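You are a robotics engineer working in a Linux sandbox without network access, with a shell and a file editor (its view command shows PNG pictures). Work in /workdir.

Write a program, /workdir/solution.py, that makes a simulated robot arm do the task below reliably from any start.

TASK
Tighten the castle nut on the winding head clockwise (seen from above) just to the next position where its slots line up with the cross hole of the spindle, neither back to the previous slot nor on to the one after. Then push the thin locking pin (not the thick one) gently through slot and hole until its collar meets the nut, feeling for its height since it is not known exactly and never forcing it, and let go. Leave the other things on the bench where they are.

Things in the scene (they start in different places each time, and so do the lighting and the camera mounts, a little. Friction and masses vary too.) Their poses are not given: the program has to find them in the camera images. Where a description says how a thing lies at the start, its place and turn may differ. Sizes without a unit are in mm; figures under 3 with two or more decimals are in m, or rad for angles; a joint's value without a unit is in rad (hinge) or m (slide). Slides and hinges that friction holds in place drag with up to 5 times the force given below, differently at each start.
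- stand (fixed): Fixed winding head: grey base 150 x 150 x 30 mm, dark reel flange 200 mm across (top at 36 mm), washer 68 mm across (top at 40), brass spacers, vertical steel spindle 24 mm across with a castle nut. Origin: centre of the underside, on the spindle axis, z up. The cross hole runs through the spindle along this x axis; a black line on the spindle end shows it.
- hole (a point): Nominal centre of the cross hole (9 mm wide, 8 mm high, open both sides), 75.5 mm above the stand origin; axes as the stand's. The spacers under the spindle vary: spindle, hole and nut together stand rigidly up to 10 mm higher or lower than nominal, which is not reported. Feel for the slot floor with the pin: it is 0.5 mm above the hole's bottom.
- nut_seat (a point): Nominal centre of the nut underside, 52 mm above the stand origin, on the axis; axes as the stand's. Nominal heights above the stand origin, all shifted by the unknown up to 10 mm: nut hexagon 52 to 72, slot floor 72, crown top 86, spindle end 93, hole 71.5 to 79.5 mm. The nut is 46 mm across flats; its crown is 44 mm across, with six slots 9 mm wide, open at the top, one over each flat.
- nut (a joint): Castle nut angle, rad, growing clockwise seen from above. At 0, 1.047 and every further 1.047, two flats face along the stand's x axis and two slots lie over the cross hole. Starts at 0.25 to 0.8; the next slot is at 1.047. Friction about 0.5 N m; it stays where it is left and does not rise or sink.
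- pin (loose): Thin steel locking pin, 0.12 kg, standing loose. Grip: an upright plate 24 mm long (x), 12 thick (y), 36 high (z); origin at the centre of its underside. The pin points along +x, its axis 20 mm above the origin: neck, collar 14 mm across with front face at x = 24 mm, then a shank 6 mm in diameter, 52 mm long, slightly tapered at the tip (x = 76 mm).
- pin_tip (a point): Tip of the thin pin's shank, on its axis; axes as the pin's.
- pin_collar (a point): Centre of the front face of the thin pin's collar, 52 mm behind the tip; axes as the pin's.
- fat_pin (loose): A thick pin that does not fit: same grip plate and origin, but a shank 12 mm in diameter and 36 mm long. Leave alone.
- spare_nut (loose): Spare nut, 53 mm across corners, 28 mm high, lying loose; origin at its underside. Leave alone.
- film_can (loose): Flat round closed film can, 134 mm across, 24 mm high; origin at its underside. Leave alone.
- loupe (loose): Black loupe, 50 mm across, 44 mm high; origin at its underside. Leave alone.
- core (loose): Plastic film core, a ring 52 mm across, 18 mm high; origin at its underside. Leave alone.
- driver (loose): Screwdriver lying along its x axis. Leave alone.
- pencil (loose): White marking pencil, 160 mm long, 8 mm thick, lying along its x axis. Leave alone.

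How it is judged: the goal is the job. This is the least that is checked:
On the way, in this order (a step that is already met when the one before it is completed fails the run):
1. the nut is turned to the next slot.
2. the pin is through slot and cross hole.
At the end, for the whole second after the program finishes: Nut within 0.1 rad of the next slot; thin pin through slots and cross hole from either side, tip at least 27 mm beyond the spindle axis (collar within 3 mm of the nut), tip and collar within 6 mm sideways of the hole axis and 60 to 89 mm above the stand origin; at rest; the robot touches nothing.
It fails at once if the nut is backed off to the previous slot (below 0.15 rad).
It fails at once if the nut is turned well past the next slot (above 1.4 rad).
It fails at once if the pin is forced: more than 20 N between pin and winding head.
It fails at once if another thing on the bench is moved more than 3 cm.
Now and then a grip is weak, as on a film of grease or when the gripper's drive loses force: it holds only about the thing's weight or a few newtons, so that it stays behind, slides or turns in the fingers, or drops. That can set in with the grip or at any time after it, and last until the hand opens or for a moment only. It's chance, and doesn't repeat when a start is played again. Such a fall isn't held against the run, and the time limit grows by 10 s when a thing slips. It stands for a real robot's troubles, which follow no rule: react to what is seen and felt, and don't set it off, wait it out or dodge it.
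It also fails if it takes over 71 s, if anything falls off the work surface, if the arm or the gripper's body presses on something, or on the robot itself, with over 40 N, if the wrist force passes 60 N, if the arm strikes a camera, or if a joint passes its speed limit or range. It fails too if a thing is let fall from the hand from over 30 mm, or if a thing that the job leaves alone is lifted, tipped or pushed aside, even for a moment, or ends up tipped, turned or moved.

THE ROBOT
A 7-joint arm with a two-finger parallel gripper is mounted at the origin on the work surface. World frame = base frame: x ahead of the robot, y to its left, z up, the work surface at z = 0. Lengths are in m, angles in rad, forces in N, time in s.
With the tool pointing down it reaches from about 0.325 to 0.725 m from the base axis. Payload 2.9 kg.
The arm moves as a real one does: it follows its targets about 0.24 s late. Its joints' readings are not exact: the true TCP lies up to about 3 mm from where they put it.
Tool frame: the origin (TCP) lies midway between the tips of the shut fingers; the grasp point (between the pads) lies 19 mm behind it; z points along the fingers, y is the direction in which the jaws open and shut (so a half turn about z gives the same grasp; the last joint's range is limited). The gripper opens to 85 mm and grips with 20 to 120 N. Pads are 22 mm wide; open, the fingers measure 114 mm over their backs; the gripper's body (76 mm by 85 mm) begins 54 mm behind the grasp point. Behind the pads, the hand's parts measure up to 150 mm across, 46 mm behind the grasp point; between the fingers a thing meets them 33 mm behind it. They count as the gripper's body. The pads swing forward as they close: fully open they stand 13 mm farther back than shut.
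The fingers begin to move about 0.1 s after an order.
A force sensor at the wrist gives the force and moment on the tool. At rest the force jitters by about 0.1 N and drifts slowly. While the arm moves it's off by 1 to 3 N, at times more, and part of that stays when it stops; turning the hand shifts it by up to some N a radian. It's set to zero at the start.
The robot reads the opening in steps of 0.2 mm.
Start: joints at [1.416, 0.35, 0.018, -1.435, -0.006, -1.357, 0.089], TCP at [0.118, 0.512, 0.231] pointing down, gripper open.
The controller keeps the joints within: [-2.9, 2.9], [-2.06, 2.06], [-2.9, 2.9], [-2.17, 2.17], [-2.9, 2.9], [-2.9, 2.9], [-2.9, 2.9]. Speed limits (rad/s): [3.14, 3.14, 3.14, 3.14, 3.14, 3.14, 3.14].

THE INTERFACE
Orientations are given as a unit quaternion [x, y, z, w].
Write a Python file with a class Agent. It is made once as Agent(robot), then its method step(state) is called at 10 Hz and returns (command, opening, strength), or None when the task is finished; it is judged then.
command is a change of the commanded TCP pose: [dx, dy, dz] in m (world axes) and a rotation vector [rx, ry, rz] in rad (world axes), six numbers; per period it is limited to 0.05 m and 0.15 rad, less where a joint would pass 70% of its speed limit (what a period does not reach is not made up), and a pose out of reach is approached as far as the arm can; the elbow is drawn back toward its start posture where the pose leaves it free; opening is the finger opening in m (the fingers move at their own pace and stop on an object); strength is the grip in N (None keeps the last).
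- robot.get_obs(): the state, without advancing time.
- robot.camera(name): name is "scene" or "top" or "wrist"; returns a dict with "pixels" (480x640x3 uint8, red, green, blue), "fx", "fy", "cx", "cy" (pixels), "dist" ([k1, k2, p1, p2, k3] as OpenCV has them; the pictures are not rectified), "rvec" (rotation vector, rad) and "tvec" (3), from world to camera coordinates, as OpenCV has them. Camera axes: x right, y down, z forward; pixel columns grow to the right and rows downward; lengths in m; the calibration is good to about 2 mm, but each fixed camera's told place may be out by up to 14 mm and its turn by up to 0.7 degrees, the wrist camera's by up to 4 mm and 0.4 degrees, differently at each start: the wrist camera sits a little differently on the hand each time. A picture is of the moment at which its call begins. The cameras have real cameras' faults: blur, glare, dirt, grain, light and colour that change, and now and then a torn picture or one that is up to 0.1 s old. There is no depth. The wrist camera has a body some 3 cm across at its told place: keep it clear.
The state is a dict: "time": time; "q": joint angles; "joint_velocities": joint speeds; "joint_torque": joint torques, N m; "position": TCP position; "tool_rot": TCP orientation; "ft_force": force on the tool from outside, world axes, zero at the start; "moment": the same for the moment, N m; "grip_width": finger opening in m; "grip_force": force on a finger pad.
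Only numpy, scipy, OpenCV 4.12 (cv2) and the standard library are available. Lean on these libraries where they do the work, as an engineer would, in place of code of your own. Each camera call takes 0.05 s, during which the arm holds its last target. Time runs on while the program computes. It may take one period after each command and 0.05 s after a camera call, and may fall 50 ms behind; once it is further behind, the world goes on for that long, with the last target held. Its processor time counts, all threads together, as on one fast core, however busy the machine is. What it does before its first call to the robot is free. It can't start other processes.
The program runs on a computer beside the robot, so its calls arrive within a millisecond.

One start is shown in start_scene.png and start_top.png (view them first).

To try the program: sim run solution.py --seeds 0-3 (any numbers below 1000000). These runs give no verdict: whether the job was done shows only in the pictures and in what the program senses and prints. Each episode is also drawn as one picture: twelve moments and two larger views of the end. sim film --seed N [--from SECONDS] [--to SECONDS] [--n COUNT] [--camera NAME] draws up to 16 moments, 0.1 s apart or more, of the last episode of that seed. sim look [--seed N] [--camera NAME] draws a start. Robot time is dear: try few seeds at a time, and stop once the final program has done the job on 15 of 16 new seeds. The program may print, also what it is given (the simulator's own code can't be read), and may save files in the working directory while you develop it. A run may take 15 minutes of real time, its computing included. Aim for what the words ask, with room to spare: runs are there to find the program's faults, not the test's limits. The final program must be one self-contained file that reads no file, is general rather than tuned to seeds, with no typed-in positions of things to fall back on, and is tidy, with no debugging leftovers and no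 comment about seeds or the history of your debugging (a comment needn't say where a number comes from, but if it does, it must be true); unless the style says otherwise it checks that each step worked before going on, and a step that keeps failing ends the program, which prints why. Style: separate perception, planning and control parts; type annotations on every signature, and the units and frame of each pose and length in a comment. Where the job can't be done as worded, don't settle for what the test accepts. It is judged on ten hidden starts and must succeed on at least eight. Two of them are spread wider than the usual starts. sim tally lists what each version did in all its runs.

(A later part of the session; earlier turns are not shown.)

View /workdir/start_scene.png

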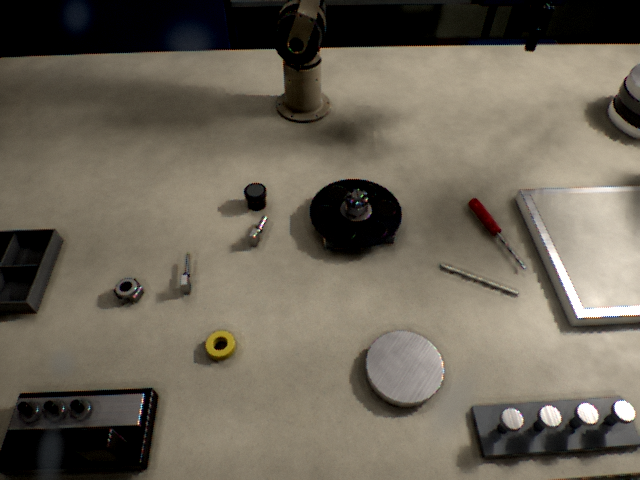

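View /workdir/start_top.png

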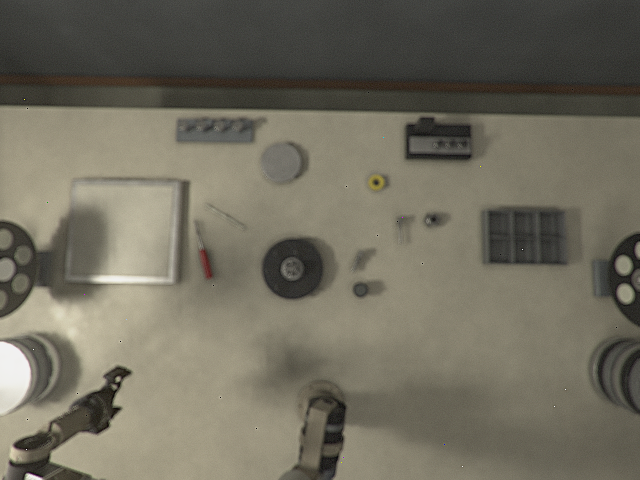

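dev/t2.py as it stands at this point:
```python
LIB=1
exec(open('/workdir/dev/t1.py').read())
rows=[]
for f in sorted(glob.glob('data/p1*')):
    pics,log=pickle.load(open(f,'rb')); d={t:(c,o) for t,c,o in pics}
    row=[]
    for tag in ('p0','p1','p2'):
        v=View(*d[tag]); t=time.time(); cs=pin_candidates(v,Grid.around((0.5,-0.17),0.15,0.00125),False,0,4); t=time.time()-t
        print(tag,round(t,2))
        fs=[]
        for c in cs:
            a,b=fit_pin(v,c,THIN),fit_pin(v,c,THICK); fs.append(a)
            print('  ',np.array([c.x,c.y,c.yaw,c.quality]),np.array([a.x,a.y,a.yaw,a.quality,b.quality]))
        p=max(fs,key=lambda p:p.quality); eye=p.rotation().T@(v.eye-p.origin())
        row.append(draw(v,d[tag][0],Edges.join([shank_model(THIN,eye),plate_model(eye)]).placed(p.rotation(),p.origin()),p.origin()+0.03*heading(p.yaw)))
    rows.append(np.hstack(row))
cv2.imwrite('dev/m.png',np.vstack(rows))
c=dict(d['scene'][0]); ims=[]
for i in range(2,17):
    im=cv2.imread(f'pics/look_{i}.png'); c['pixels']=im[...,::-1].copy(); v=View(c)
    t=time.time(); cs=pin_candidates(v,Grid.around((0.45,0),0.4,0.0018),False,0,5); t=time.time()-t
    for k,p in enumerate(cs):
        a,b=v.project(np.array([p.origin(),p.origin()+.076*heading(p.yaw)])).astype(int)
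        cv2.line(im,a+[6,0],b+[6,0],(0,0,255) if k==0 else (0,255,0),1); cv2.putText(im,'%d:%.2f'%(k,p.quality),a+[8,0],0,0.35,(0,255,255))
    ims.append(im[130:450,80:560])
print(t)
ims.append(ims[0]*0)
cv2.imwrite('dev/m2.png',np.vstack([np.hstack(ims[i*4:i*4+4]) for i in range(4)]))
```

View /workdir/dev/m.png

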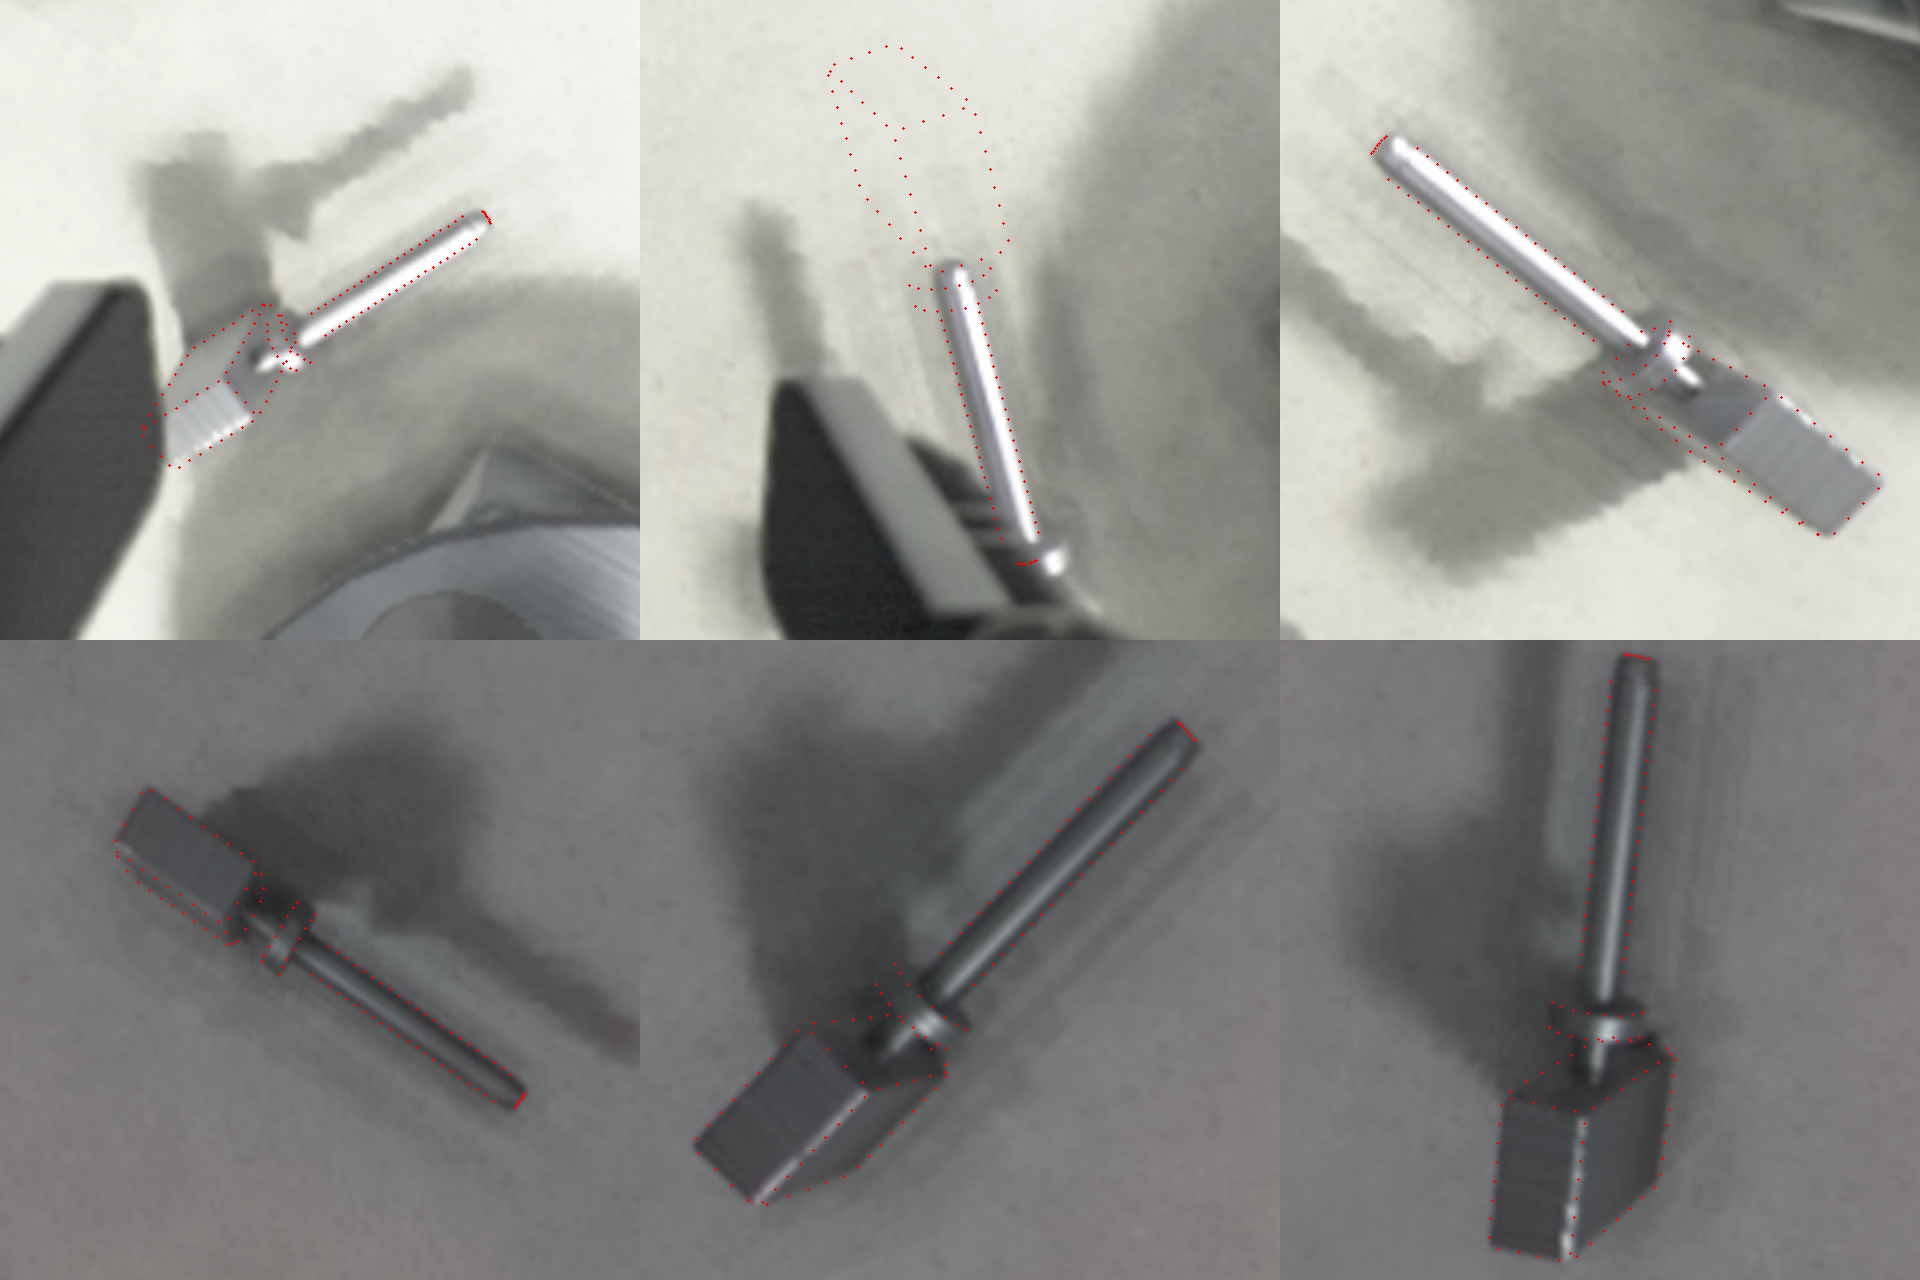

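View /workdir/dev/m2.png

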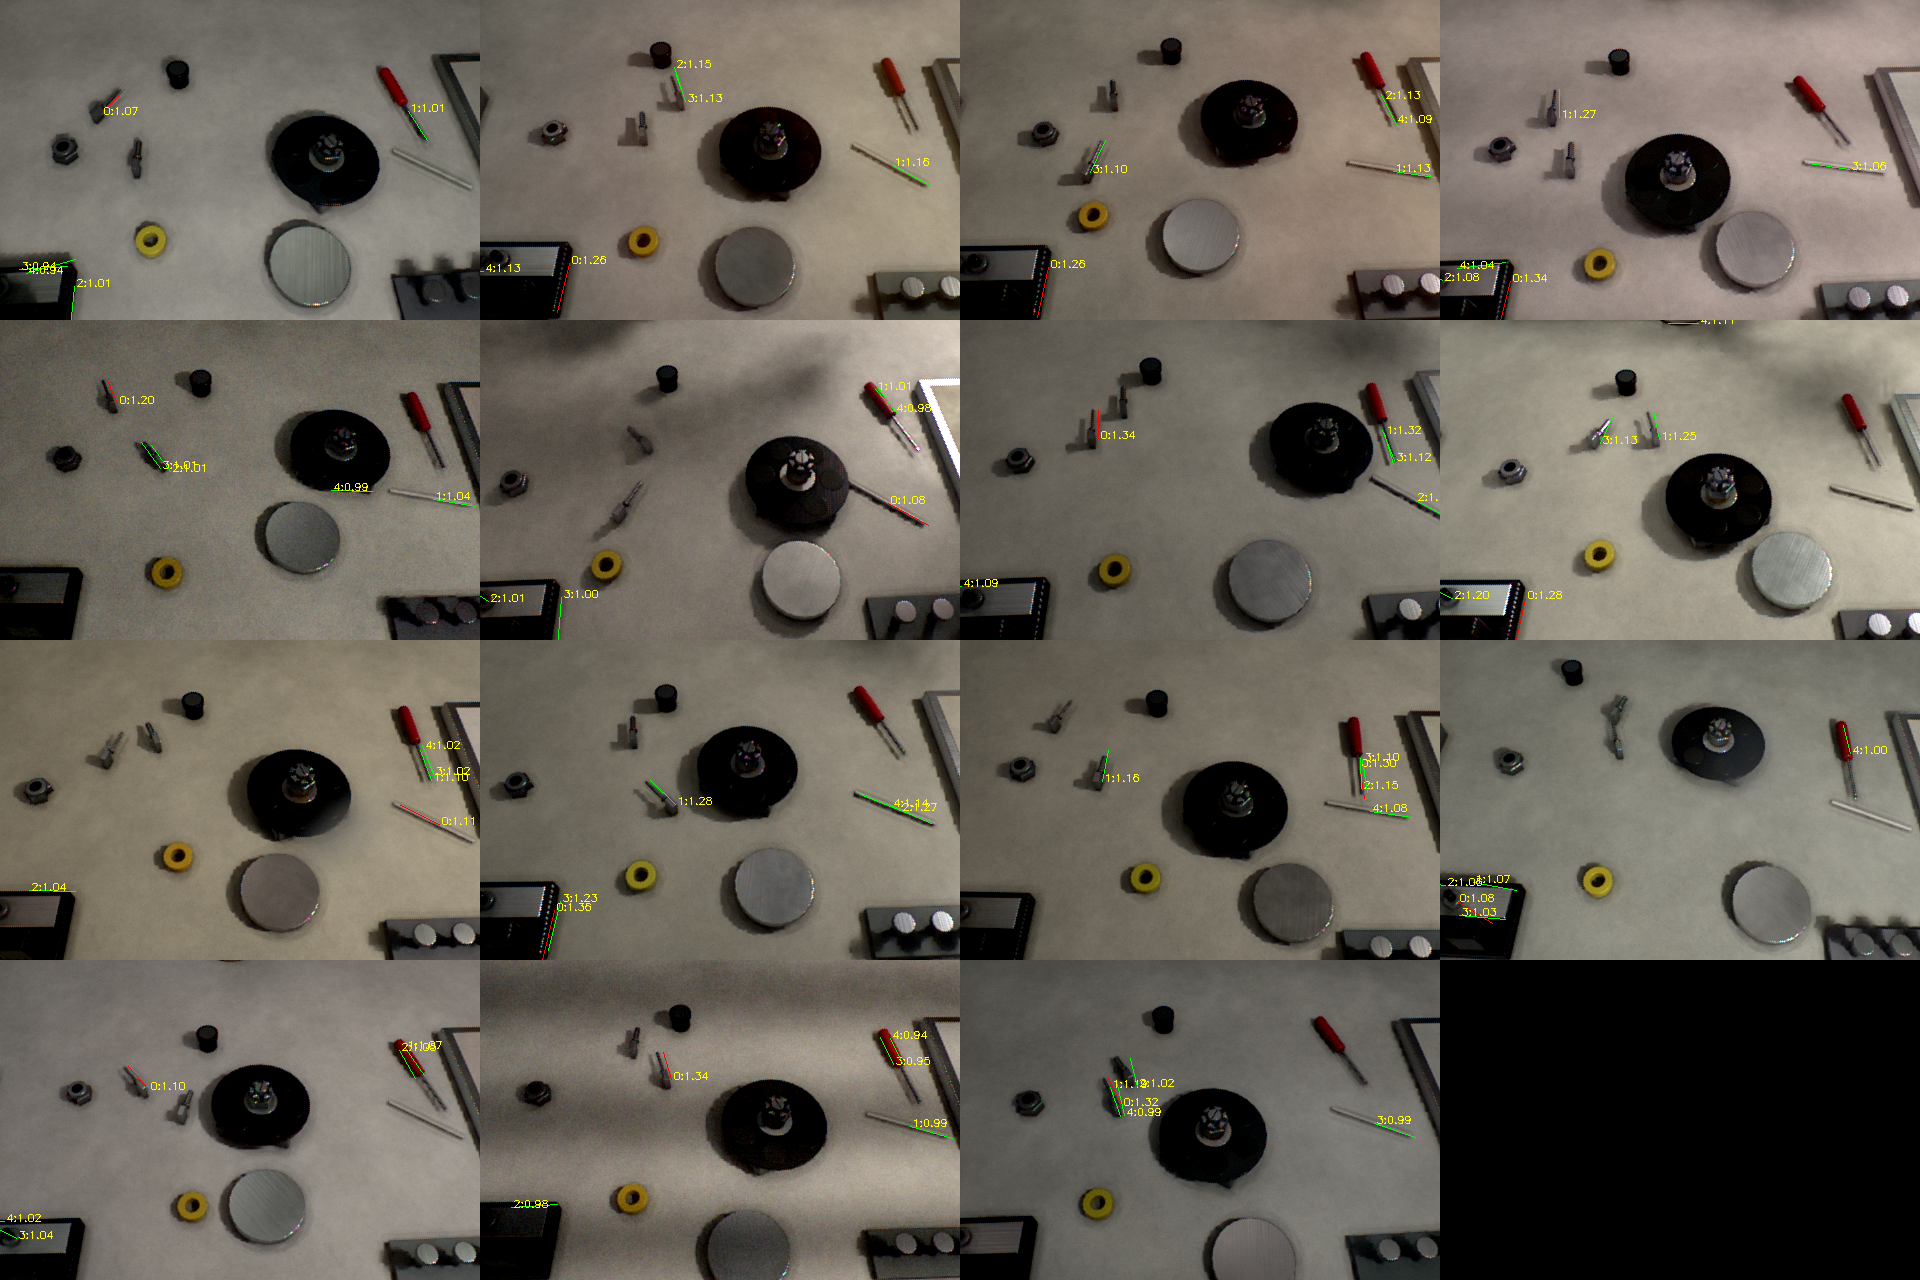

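```bash
cd /workdir; cat >> dev/b_perc.py <<'E'
def small_things(view: View, grid: Grid) -> list[tuple[Array, float]]:
    """Small dark things that lie alone on the bench: world xy (m) and how like a pin each is (0 to 1)."""
    image, valid = view.plan_view(grid, PLATE_BELOW)
    image = cv2.GaussianBlur(image, (0, 0), 1.0)
    width = int(0.04 / grid.step) | 1
    filled = cv2.morphologyEx(image, cv2.MORPH_CLOSE, cv2.getStructuringElement(cv2.MORPH_ELLIPSE, (width, width)))
    bench = np.median(image[valid > 0])
    marks = ((filled - image > 0.14) & (filled > bench - 0.6) & (valid > 0)).astype(np.uint8)
    marks = cv2.morphologyEx(marks, cv2.MORPH_CLOSE, np.ones((5, 5)))
    things = []
    for outline in cv2.findContours(marks, cv2.RETR_EXTERNAL, cv2.CHAIN_APPROX_NONE)[0]:
        (column, row), radius = cv2.minEnclosingCircle(outline)
        length, area = 2 * radius * grid.step, cv2.contourArea(outline) * grid.step ** 2
        likeness = np.exp(-(np.log(max(length, 1e-3) / 0.085) / 0.5) ** 2 - (np.log(max(area, 1e-6) / 0.0016) / 1.0) ** 2)
        ring = np.arange(24) * np.pi / 12
        around = sample(image, np.c_[column + 1.5 * radius * np.cos(ring), row + 1.5 * radius * np.sin(ring)])
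        likeness *= np.mean(np.abs(around - max(np.median(around), bench - 0.3)) < 0.2) ** 2
        if likeness > 0.03:
            things.append((grid.place(row, column), float(likeness)))
    return things


E
cat > dev/t3.py <<'E'
LIB=1
exec(open('/workdir/dev/t1.py').read())
pics,log=pickle.load(open(sorted(glob.glob('data/p1*'))[0],'rb')); d={t:(c,o) for t,c,o in pics}
c=dict(d['scene'][0]); ims=[]
for f in [f'pics/look_{i}.png' for i in range(2,17)]+['start_scene.png']:
    im=cv2.imread(f); c['pixels']=im[...,::-1].copy(); v=View(c)
    t=time.time(); cs=small_things(v,Grid.around((0.45,0),0.55,0.002)); t=time.time()-t
    for p,w in cs:
        if not 0.25<np.hypot(*p)<0.78: continue
        a=v.project(np.r_[p,0.02]).astype(int); cv2.circle(im,a,3,(0,0,255)); cv2.putText(im,'%.2f'%w,a+[8,0],0,0.4,(0,255,255))
    ims.append(im[130:450,80:560])
print(t)
cv2.imwrite('dev/m2.png',np.vstack([np.hstack(ims[i*4:i*4+4]) for i in range(4)]))
E
python3 dev/t3.py
```

View /workdir/dev/m2.png

```text
0.02107858657836914
```

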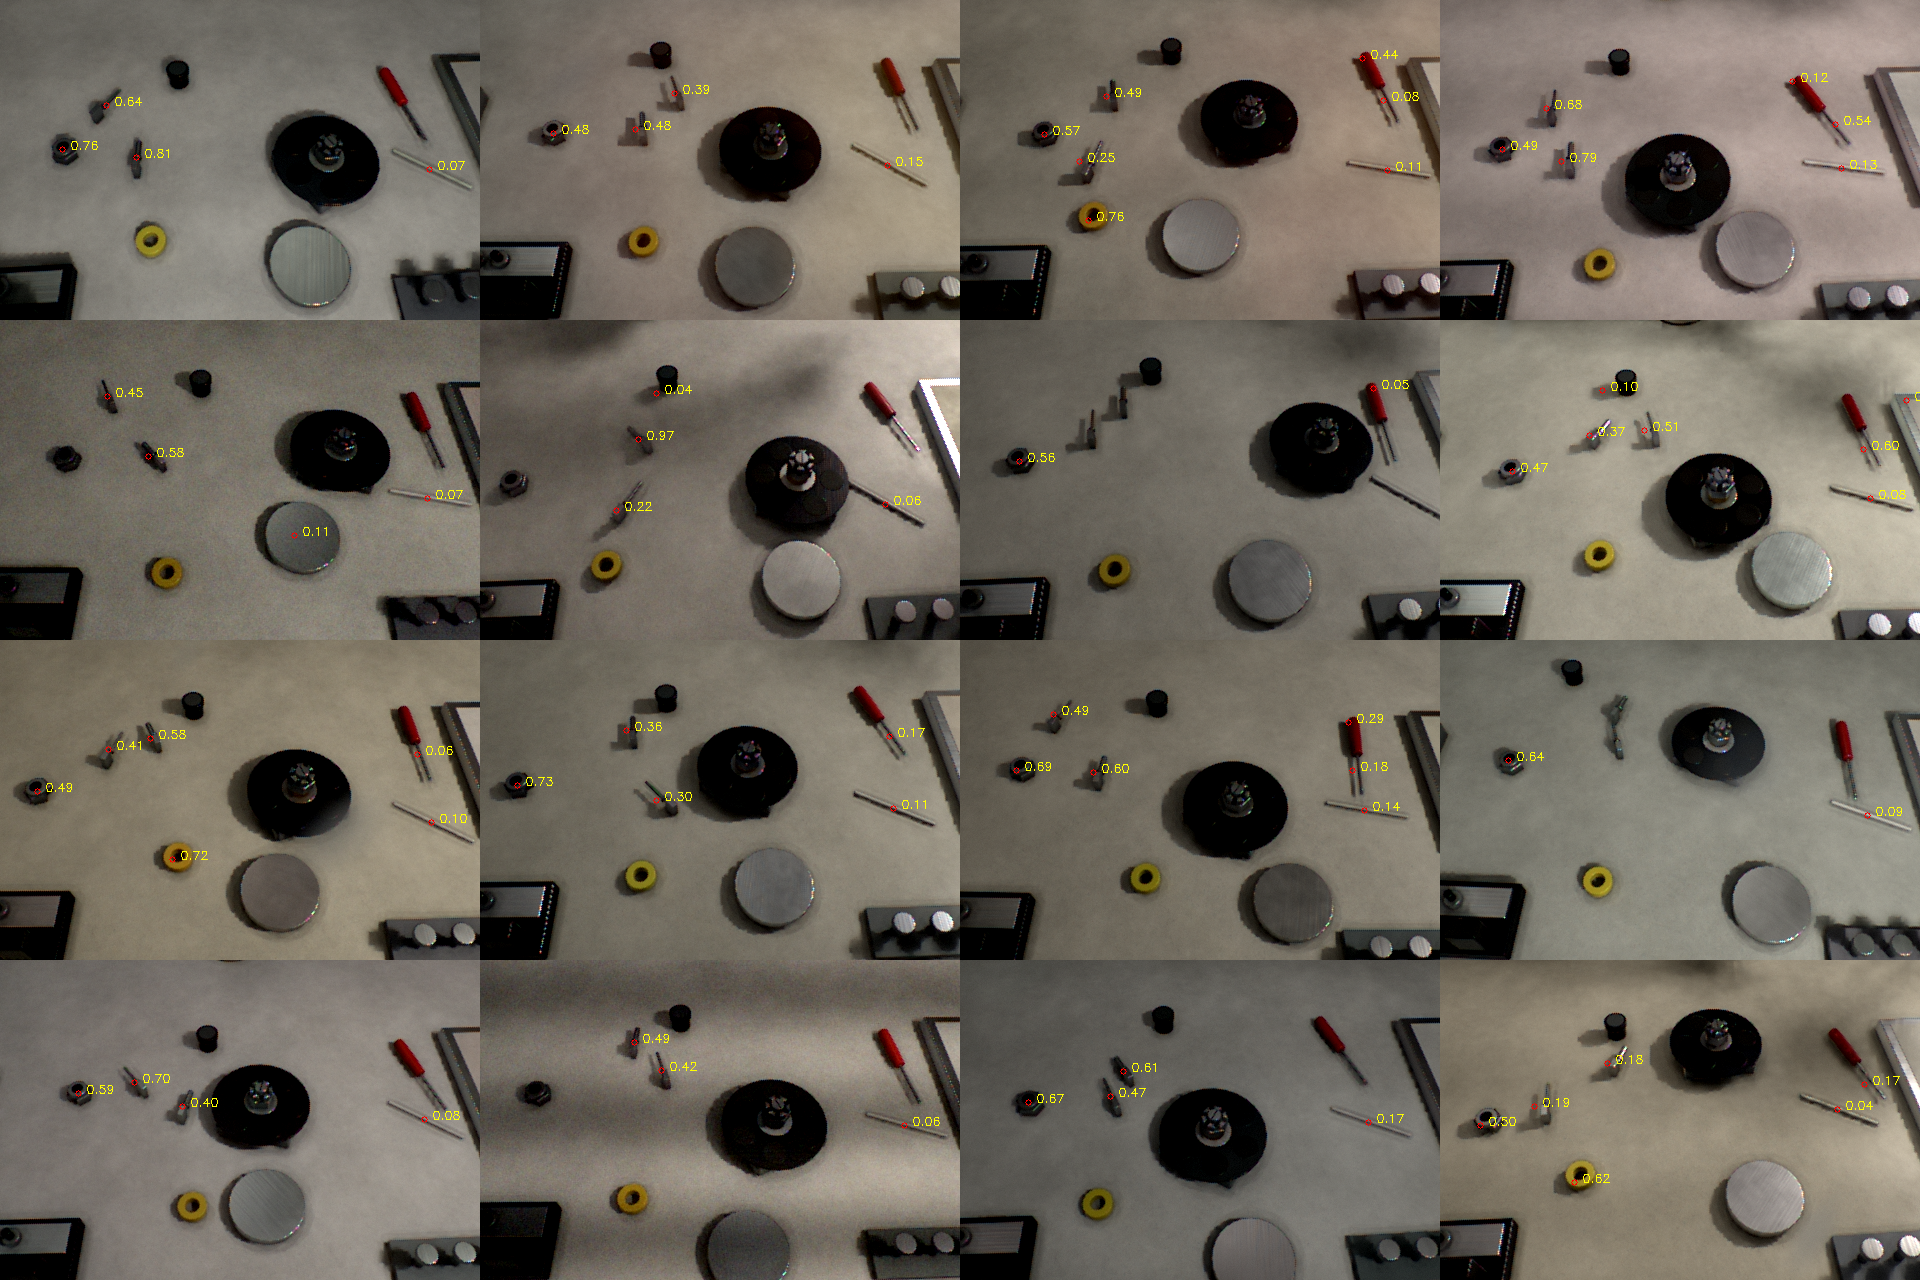

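```bash
cd /workdir; python3 - <<'E'
s=open('dev/b_perc.py').read()
i=s.index("        likeness = np.exp("); j=s.index("    return things")
s=s[:i]+'''        ring = np.arange(24) * np.pi / 12
        around = sample(image, np.array([column, row]) + (radius + 8) * np.c_[np.cos(ring), np.sin(ring)])
        alone = np.mean(np.abs(around - max(np.median(around), bench - 0.3)) < 0.2)
        if 0.03 < length < 0.25 and area > 0.0003 and alone > 0.5:
            things.append((grid.place(row, column), min(area / length / 0.02, 1.0) * length * alone ** 2))
'''+s[j:]
s=s.replace("world xy (m) and how like a pin each is (0 to 1).","world xy (m) and a weight that favours pins.")
s+='''def refine_head(views: Sequence[View], guess: Head) -> tuple[Head, Array]:
    """Fit the head to wrist pictures taken at different yaws; also gives the camera's offset (m, tool)."""
    spread = np.array([0.005, 0.005, 0.003, 0.05, 0.05, 0.004, 0.004, 0.004])
    shifted = np.r_[guess.values(), np.zeros(3)]
    placed = fit_edges(views, lambda v, view: REEL_EDGES.placed(np.eye(3), [v[0], v[1], 0.0] - view.tool @ v[5:]),
                       shifted, spread * [1, 1, 0, 0, 0, 1, 1, 1], (24, 12, 6, 3))
    values = fit_edges(views, head_edges, placed, spread, (3, 2, 1.5))
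    return Head(*values[:5]), values[5:]


def track_nut(view: View, guess: Head, turned: bool = False) -> Head:
    """Fit nut and spindle alone to a picture from above; `turned` if the nut's angle is unknown."""
    origins = guess.point(0.0) + np.array([[x, y, 0.0] for x in np.arange(-3, 3.1, 0.4)
                                           for y in np.arange(-3, 3.1, 0.4)]) * 1e-3
    known = [MARK_EDGES.placed(turn_z(guess.hole_yaw), np.zeros(3)), SPINDLE_EDGES]
    if not turned:
        known.append(NUT_EDGES.placed(turn_z(guess.slot_yaw), np.zeros(3)))
    top = best_placement(view, Edges.join(known), origins, np.zeros(1))[0]
    guess = replace(guess, x=top[0], y=top[1])
    if turned:
        guess = replace(guess, slot_yaw=best_placement(view, NUT_EDGES, top[None], np.arange(0, SLOT_PITCH, 0.015))[1])
    spread = np.array([0.001, 0.001, 0.0, 0.02, 0.02])
    return Head(*fit_edges([view], lambda v, _: nut_edges(Head(*v)), guess.values(), spread, (3, 2, 1.5)))


def nut_edges(head: Head) -> Edges:
    """World edges of nut and spindle end."""
    top = head.point(0.0)
    return Edges.join([SPINDLE_EDGES.placed(np.eye(3), top), MARK_EDGES.placed(turn_z(head.hole_yaw), top),
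                       NUT_EDGES.placed(turn_z(head.slot_yaw), top)])


def find_thin_pin(view: View, grid: Grid) -> Optional[Pin]:
    fits = [(fit_pin(view, guess, THIN), guess) for guess in pin_candidates(view, grid, False, 0.0, 6)]
    pin, guess = max(fits, key=lambda fit: fit[0].quality)
    print('pinq',[round(f[0].quality,2) for f in fits])
    return pin if pin.quality > max(0.6, fit_pin(view, guess, THICK).quality) else None


'''
open('dev/b_perc.py','w').write(s)
E
cat > dev/c_ctl.py <<'E'
PERIOD=0.1
def tool_down(yaw): return turn_z(yaw) @ np.diag([1.,-1,-1])
class Arm:
    def __init__(s, robot):
        s.robot=robot; s.state=robot.get_obs(); s.target=np.array(s.state['position']); s.rot=Rotation.from_quat(s.state['tool_rot'])
        m=s.rot.as_matrix(); s.yaw=np.arctan2(m[1,0],m[0,0]); s.opening=0.085; s.strength=40.; s.tag=''
    @property
    def position(s): return np.array(s.state['position'])
    @property
    def force(s): return np.array(s.state['ft_force'])
    def command(s,p,yaw):
        r=Rotation.from_matrix(tool_down(yaw)); c=np.r_[p-s.target,(r*s.rot.inv()).as_rotvec()]
        s.target=np.array(p); s.yaw=yaw; s.rot=r
        return c,s.opening,s.strength
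    def hold(s,n):
        for _ in range(n): yield s.command(s.target,s.yaw)
    def move(s,p,yaw=None,speed=0.4,spin=1.4):
        yaw=s.yaw if yaw is None else yaw
        p0,y0=s.target,s.yaw; p=np.array(p)
        n=int(np.ceil(max(np.linalg.norm(p-p0)/speed,abs(yaw-y0)/spin)/PERIOD))+1
        sh=np.ones(n+1); sh[[0,-1]]=0.5; sh=np.cumsum(sh)/sh.sum()
        for u in sh: yield s.command(p0+u*(p-p0),y0+u*(yaw-y0))
    def settle(s,tol=0.0005):
        for _ in range(12):
            last=s.position; yield from s.hold(1)
            if np.linalg.norm(s.position-last)<tol and np.abs(s.state['joint_velocities']).max()<0.02: break
    def bias(s,n=3):
        f=[]
        for _ in range(n):
            yield from s.hold(1); f.append(s.force)
        return np.mean(f,0)
class Agent:
    def __init__(s,robot): s.robot=robot; s.arm=Arm(robot); s.g=s.main(); s.offset=np.zeros(3); s.pics=[]; s.log=[]
    def step(s,st):
        s.arm.state=st
        try: c=next(s.g)
        except Exception as e:
            import pickle,time,traceback
            if not isinstance(e,StopIteration): print(traceback.format_exc())
            pickle.dump((s.pics,s.log),open('/workdir/data/p2_%d.pkl'%int(time.time()*1000),'wb')); return None
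        s.log.append((st,s.arm.target.copy(),s.arm.yaw,s.arm.tag)); return c
    def look(s,tag,name='wrist'):
        st=s.robot.get_obs(); c=s.robot.camera(name); s.pics.append((tag,c,st))
        return View(c,st).correct(s.offset) if name=='wrist' else View(c)
    def main(s):
        np.set_printoptions(precision=4,suppress=True)
        a=s.arm; T=lambda: round(a.state['time'],1)
        sc,top=s.look('scene','scene'),s.look('top','top')
        near=find_flange([sc,top],Grid.around((0.45,0),0.5,0.006))
        things=[t for t in small_things(sc,Grid.around((0.45,0),0.55,0.002)) if 0.25<np.hypot(*t[0])<0.78]
        yield from a.move(np.r_[near,0.17]-0.02*heading(a.yaw)); yield from a.settle()
        va=s.look('A').hide_fingers(); h=detect_head(va,near); print(T(),h,h.misalignment())
        cam=np.array([0.071,0.009,0])
        yb=wrap(h.hole_yaw,np.pi); yb=min(yb,a.yaw-1.2)
        yield from a.move(h.point(0.125)-tool_down(yb)@cam,yb); yield from a.settle()
        vb=s.look('B').hide_fingers(); h,s.offset=refine_head([va,vb],h); print(T(),h,s.offset)
        h=track_nut(vb.correct(s.offset),h); print(h)
        turn=(h.slot_yaw-h.hole_yaw)%SLOT_PITCH
        yg=a.yaw+wrap(h.slot_yaw+np.pi/2-a.yaw,SLOT_PITCH); a.opening=0.07
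        yield from a.move(h.point(0.115),yg); yield from a.hold(2)
        yield from a.move(h.point(0.053),speed=0.12); yield from a.settle()
        a.tag='close'; f0=yield from a.bias(); s.look('G0')
        a.opening=0.03; a.strength=20.
        def comply(): 
            f=a.force-f0; return a.target+np.clip(f*0.00002,-0.0005,0.0005)
        for i in range(22):
            if i==16: a.strength=100.
            yield a.command(comply(),a.yaw)
        a.tag='turn'; s.look('G1'); n=int(turn/0.04)+1
        for i in range(n+8): yield a.command(comply(),a.yaw-turn/n*(i<n))
        s.look('G2'); a.opening=0.07; a.tag='open'; yield from a.hold(7); s.look('G3'); a.tag=''
        yield from a.move(h.point(0.115)); yield from a.move(h.point(0.125)-tool_down(a.yaw)@cam); yield from a.settle()
        h=track_nut(s.look('C'),h,True); print(T(),'after',h,h.misalignment())
        P=np.array([t[0] for t in things]); W=np.array([t[1] for t in things])
        cover=np.linalg.norm(P[:,None]-P[None],axis=2)<0.16; k=(cover@W).argmax(); spot=np.average(P,0,W*cover[k]); print(spot,P,W)
        ys=np.arctan2(spot[1],spot[0])-np.pi/2; a.opening=0.085
        yield from a.move(np.r_[spot,0.21]-0.01*heading(ys),ys); yield from a.settle()
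        pin=find_thin_pin(s.look('S'),Grid.around(spot,0.2,0.00125)); print(T(),pin)
        rad=np.arctan2(pin.y,pin.x); yp=rad+wrap(pin.yaw-rad+0.3)-0.3; a.opening=0.028
        yield from a.move([pin.x,pin.y,0.13],yp); yield from a.move([pin.x,pin.y,0.06]); yield from a.settle()
        pin=find_thin_pin(s.look('H'),Grid.around((pin.x,pin.y),0.02,0.00075)); print(T(),pin)
        yield from a.move([pin.x,pin.y,0.007],a.yaw+wrap(pin.yaw-a.yaw),speed=0.12); yield from a.settle()
        s.look('P0'); a.tag='pick'; a.opening=0.0; a.strength=45.; yield from a.hold(8)
        v=s.look('P1'); pin=fit_pin(v,pin,THIN); print(T(),pin,a.state['grip_width'])
        tip=v.tool.T@(pin.origin()+THIN.tip*heading(pin.yaw)-v.tcp); skew=wrap(pin.yaw-np.arctan2(v.tool[1,0],v.tool[0,0])); print('tip',tip,skew)
        yield from a.move(a.target+[0,0,0.12],speed=0.2); a.tag=''
        yi=wrap(h.hole_yaw+h.misalignment()/2,np.pi)
        def at(r,z): return h.point(z)-r*heading(yi)-tool_down(yi-skew)@tip
        yield from a.move(at(0.06,0.135),yi-skew); yield from a.move(at(0.024,0.097),speed=0.15); yield from a.settle()
        h=track_nut(s.look('I0'),h); print(T(),h)
        yield from a.move(at(0.016,0.091),speed=0.05); yield from a.settle(0.0002)
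        h2=track_nut(s.look('I1'),h); print(T(),h2)
        a.tag='feel'; f0=yield from a.bias()
        while (a.force-f0)[2]<1.5 and a.target[2]>at(0,0.068)[2]:
            yield a.command(a.target-[0,0,0.0008 if a.target[2]>at(0,0.080)[2] else 0.0003],a.yaw)
        z=a.position[2]; print(T(),'floor',z-at(0,0.075)[2])
        a.tag='touched'; yield from a.hold(3); yield a.command(np.r_[a.target[:2],z+0.0009],a.yaw); yield from a.hold(6); s.look('I2')
        a.tag='push'; f0=yield from a.bias()
        for i in range(200):
            f=a.force-f0; r=(h.point(0)-a.target-tool_down(a.yaw)@tip)@heading(yi)
            if np.linalg.norm(f)>4 or r<-0.033: break
            yield a.command(a.target+heading(yi)*(0.0002 if r>0.009 or r<-0.026 else 0.0008),a.yaw)
        print(T(),'end',r,f); a.tag='seated'; yield from a.hold(4); s.look('I3'); a.opening=0.035; yield from a.hold(7); s.look('I4'); a.tag=''
        yield from a.move(a.target+[0,0,0.07],speed=0.15); yield from a.settle(); s.look('E')
E
python3 dev/t3.py; cat dev/a_head.py dev/b_perc.py dev/c_ctl.py > dev/p2.py; sim run dev/p2.py --seeds 2-3
```

```text
0.02363729476928711
seed 2: ran (42.54 s, 0.09 s of it while the program computed)
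  peaks (forces smoothed over 0.04 s; joint_speed as a share of its limit): {'wrist_N': 16.99, 'joint_speed': 0.4}
  printed:
    3.2 Head(x=np.float64(0.6212789288873019), y=np.float64(0.08858065773953827), lift=np.float64(0.00459327205879288), hole_yaw=np.float64(2.6440098882208334), slot_yaw=np.float64(0.9442339035320045)) 0.3946191177043662
    6.0 Head(x=np.float64(0.6198712446232748), y=np.float64(0.09164712022937377), lift=np.float64(0.0037928137504929104), hole_yaw=np.float64(2.645848464513386), slot_yaw=np.float64(0.9384233893067231)) [ 0.0027 -0.002  -0.0013]
    Head(x=np.float64(0.619907867936838), y=np.float64(0.0916576326393911), lift=np.float64(0.0037928137504929104), hole_yaw=np.float64(2.6489123466991766), slot_yaw=np.float64(0.9343272634569704))
    15.4 after Head(x=np.float64(0.6197658599908589), y=np.float64(0.09194997111191491), lift=np.float64(0.0037928137504929104), hole_yaw=np.float64(2.651746902236719), slot_yaw=np.float64(0.5595441081487249)) 0.0021923083052012293
    [ 0.5079 -0.1351] [[ 0.471   0.384 ]
     [ 0.653   0.323 ]
     [ 0.469  -0.0964]
     [ 0.367  -0.182 ]
     [ 0.5649 -0.168 ]
     [ 0.5749 -0.3343]] [0.1204 0.0944 0.0989 0.0126 0.0986 0.0555]
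    pinq [0.6, 0.49, 0.55, 0.39, 0.72, 0.5]
    17.6 Pin(x=np.float64(0.4920920917534126), y=np.float64(-0.09237912443652052), yaw=np.float64(-2.852581421489964), roll=0.0, ground=0.0, quality=0.7230020761489868)
    pinq [0.82, 0.46, 0.41, 0.31, 0.26, 0.24]
    20.4 Pin(x=np.float64(0.49209485859403324), y=np.float64(-0.09392397311891283), yaw=np.float64(-2.8417137386195708), roll=0.0, ground=0.0, quality=0.8176377614339193)
    22.6 Pin(x=np.float64(0.4924036482891706), y=np.float64(-0.09558369676294867), yaw=np.float64(-2.8727668492798837), roll=0.0, ground=0.0, quality=0.42590604225794476) 0.011346
    tip [ 0.0763  0.0018 -0.0141] -0.03531802270123574
    27.2 Head(x=np.float64(0.6196092343765489), y=np.float64(0.09145646265477601), lift=np.float64(0.0037928137504929104), hole_yaw=np.float64(2.6471317746508807), slot_yaw=np.float64(0.5696113774074393))
    29.0 Head(x=np.float64(0.6196263801572974), y=np.float64(0.09159334410945752), lift=np.float64(0.0037928137504929104), hole_yaw=np.float64(2.6462695688534525), slot_yaw=np.float64(0.5757827567935407))
    34.7 floor -0.006229491480402825
    38.7 end 0.010800000000000266 [-4.1704 -0.7308 -0.0778]
seed 3: ran (40.48 s, 0.13 s of it while the program computed)
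  peaks (forces smoothed over 0.04 s; joint_speed as a share of its limit): {'wrist_N': 21.69, 'joint_speed': 0.43}
  printed:
    3.1 Head(x=np.float64(0.5468291555561654), y=np.float64(0.09932646539008176), lift=np.float64(-0.007602834891669696), hole_yaw=np.float64(0.08957543983131509), slot_yaw=np.float64(0.6509799965820832)) -0.4857929944458296
    5.5 Head(x=np.float64(0.5458151426639668), y=np.float64(0.099169802262133), lift=np.float64(-0.008090975429701984), hole_yaw=np.float64(0.0948418411535064), slot_yaw=np.float64(0.6531327093538589)) [-0.0004 -0.001   0.0017]
    Head(x=np.float64(0.5458048261454682), y=np.float64(0.09909758476632405), lift=np.float64(-0.008090975429701984), hole_yaw=np.float64(0.09801859205721522), slot_yaw=np.float64(0.655395556000772))
    15.2 after Head(x=np.float64(0.5457708597194821), y=np.float64(0.09925384160828589), lift=np.float64(-0.008090975429701984), hole_yaw=np.float64(0.0962136371348069), slot_yaw=np.float64(0.10354046302287277)) 0.00732682588806588
    [ 0.566  -0.2412] [[ 0.465   0.385 ]
     [ 0.677   0.351 ]
     [ 0.4798 -0.2016]
     [ 0.644  -0.236 ]
     [ 0.575  -0.314 ]
     [ 0.5853 -0.3618]
     [ 0.555  -0.533 ]] [0.1487 0.0593 0.1008 0.1035 0.0458 0.0099 0.0374]
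    pinq [0.7, 0.42, 0.49, 0.47, 0.46, 0.58]
    17.9 Pin(x=np.float64(0.6667607889285178), y=np.float64(-0.21983816454772062), yaw=np.float64(2.878432650664264), roll=0.0, ground=0.0, quality=0.6999024947484335)
    pinq [0.81, 0.29, 0.44, 0.43, 0.23, 0.38]
    20.9 Pin(x=np.float64(0.6652211509490653), y=np.float64(-0.22134726416434794), yaw=np.float64(2.8755977045922934), roll=0.0, ground=0.0, quality=0.8118700385093689)
    23.1 Pin(x=np.float64(0.6650037706372887), y=np.float64(-0.22097739978439357), yaw=np.float64(2.906567246354351), roll=0.0, ground=0.0, quality=0.4004276692867279) 0.01116
    tip [ 0.0722  0.0051 -0.0122] -0.004304586042176872
    28.6 Head(x=np.float64(0.5461030468808997), y=np.float64(0.09869547466849599), lift=np.float64(-0.008090975429701984), hole_yaw=np.float64(0.09518598739858777), slot_yaw=np.float64(0.10316422324702464))
    29.7 Head(x=np.float64(0.5460859113129083), y=np.float64(0.09871355397541093), lift=np.float64(-0.008090975429701984), hole_yaw=np.float64(0.09590825579052349), slot_yaw=np.float64(0.10343939416543635))
    30.8 floor 0.013175009504415747
    36.6 end 0.0016000000000001872 [-5.9036 -0.3249  2.7682]
seed 2 drawn, picture: /workdir/pics/film_5_2.png
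seed 3 drawn, picture: /workdir/pics/film_5_3.png
2 run
```

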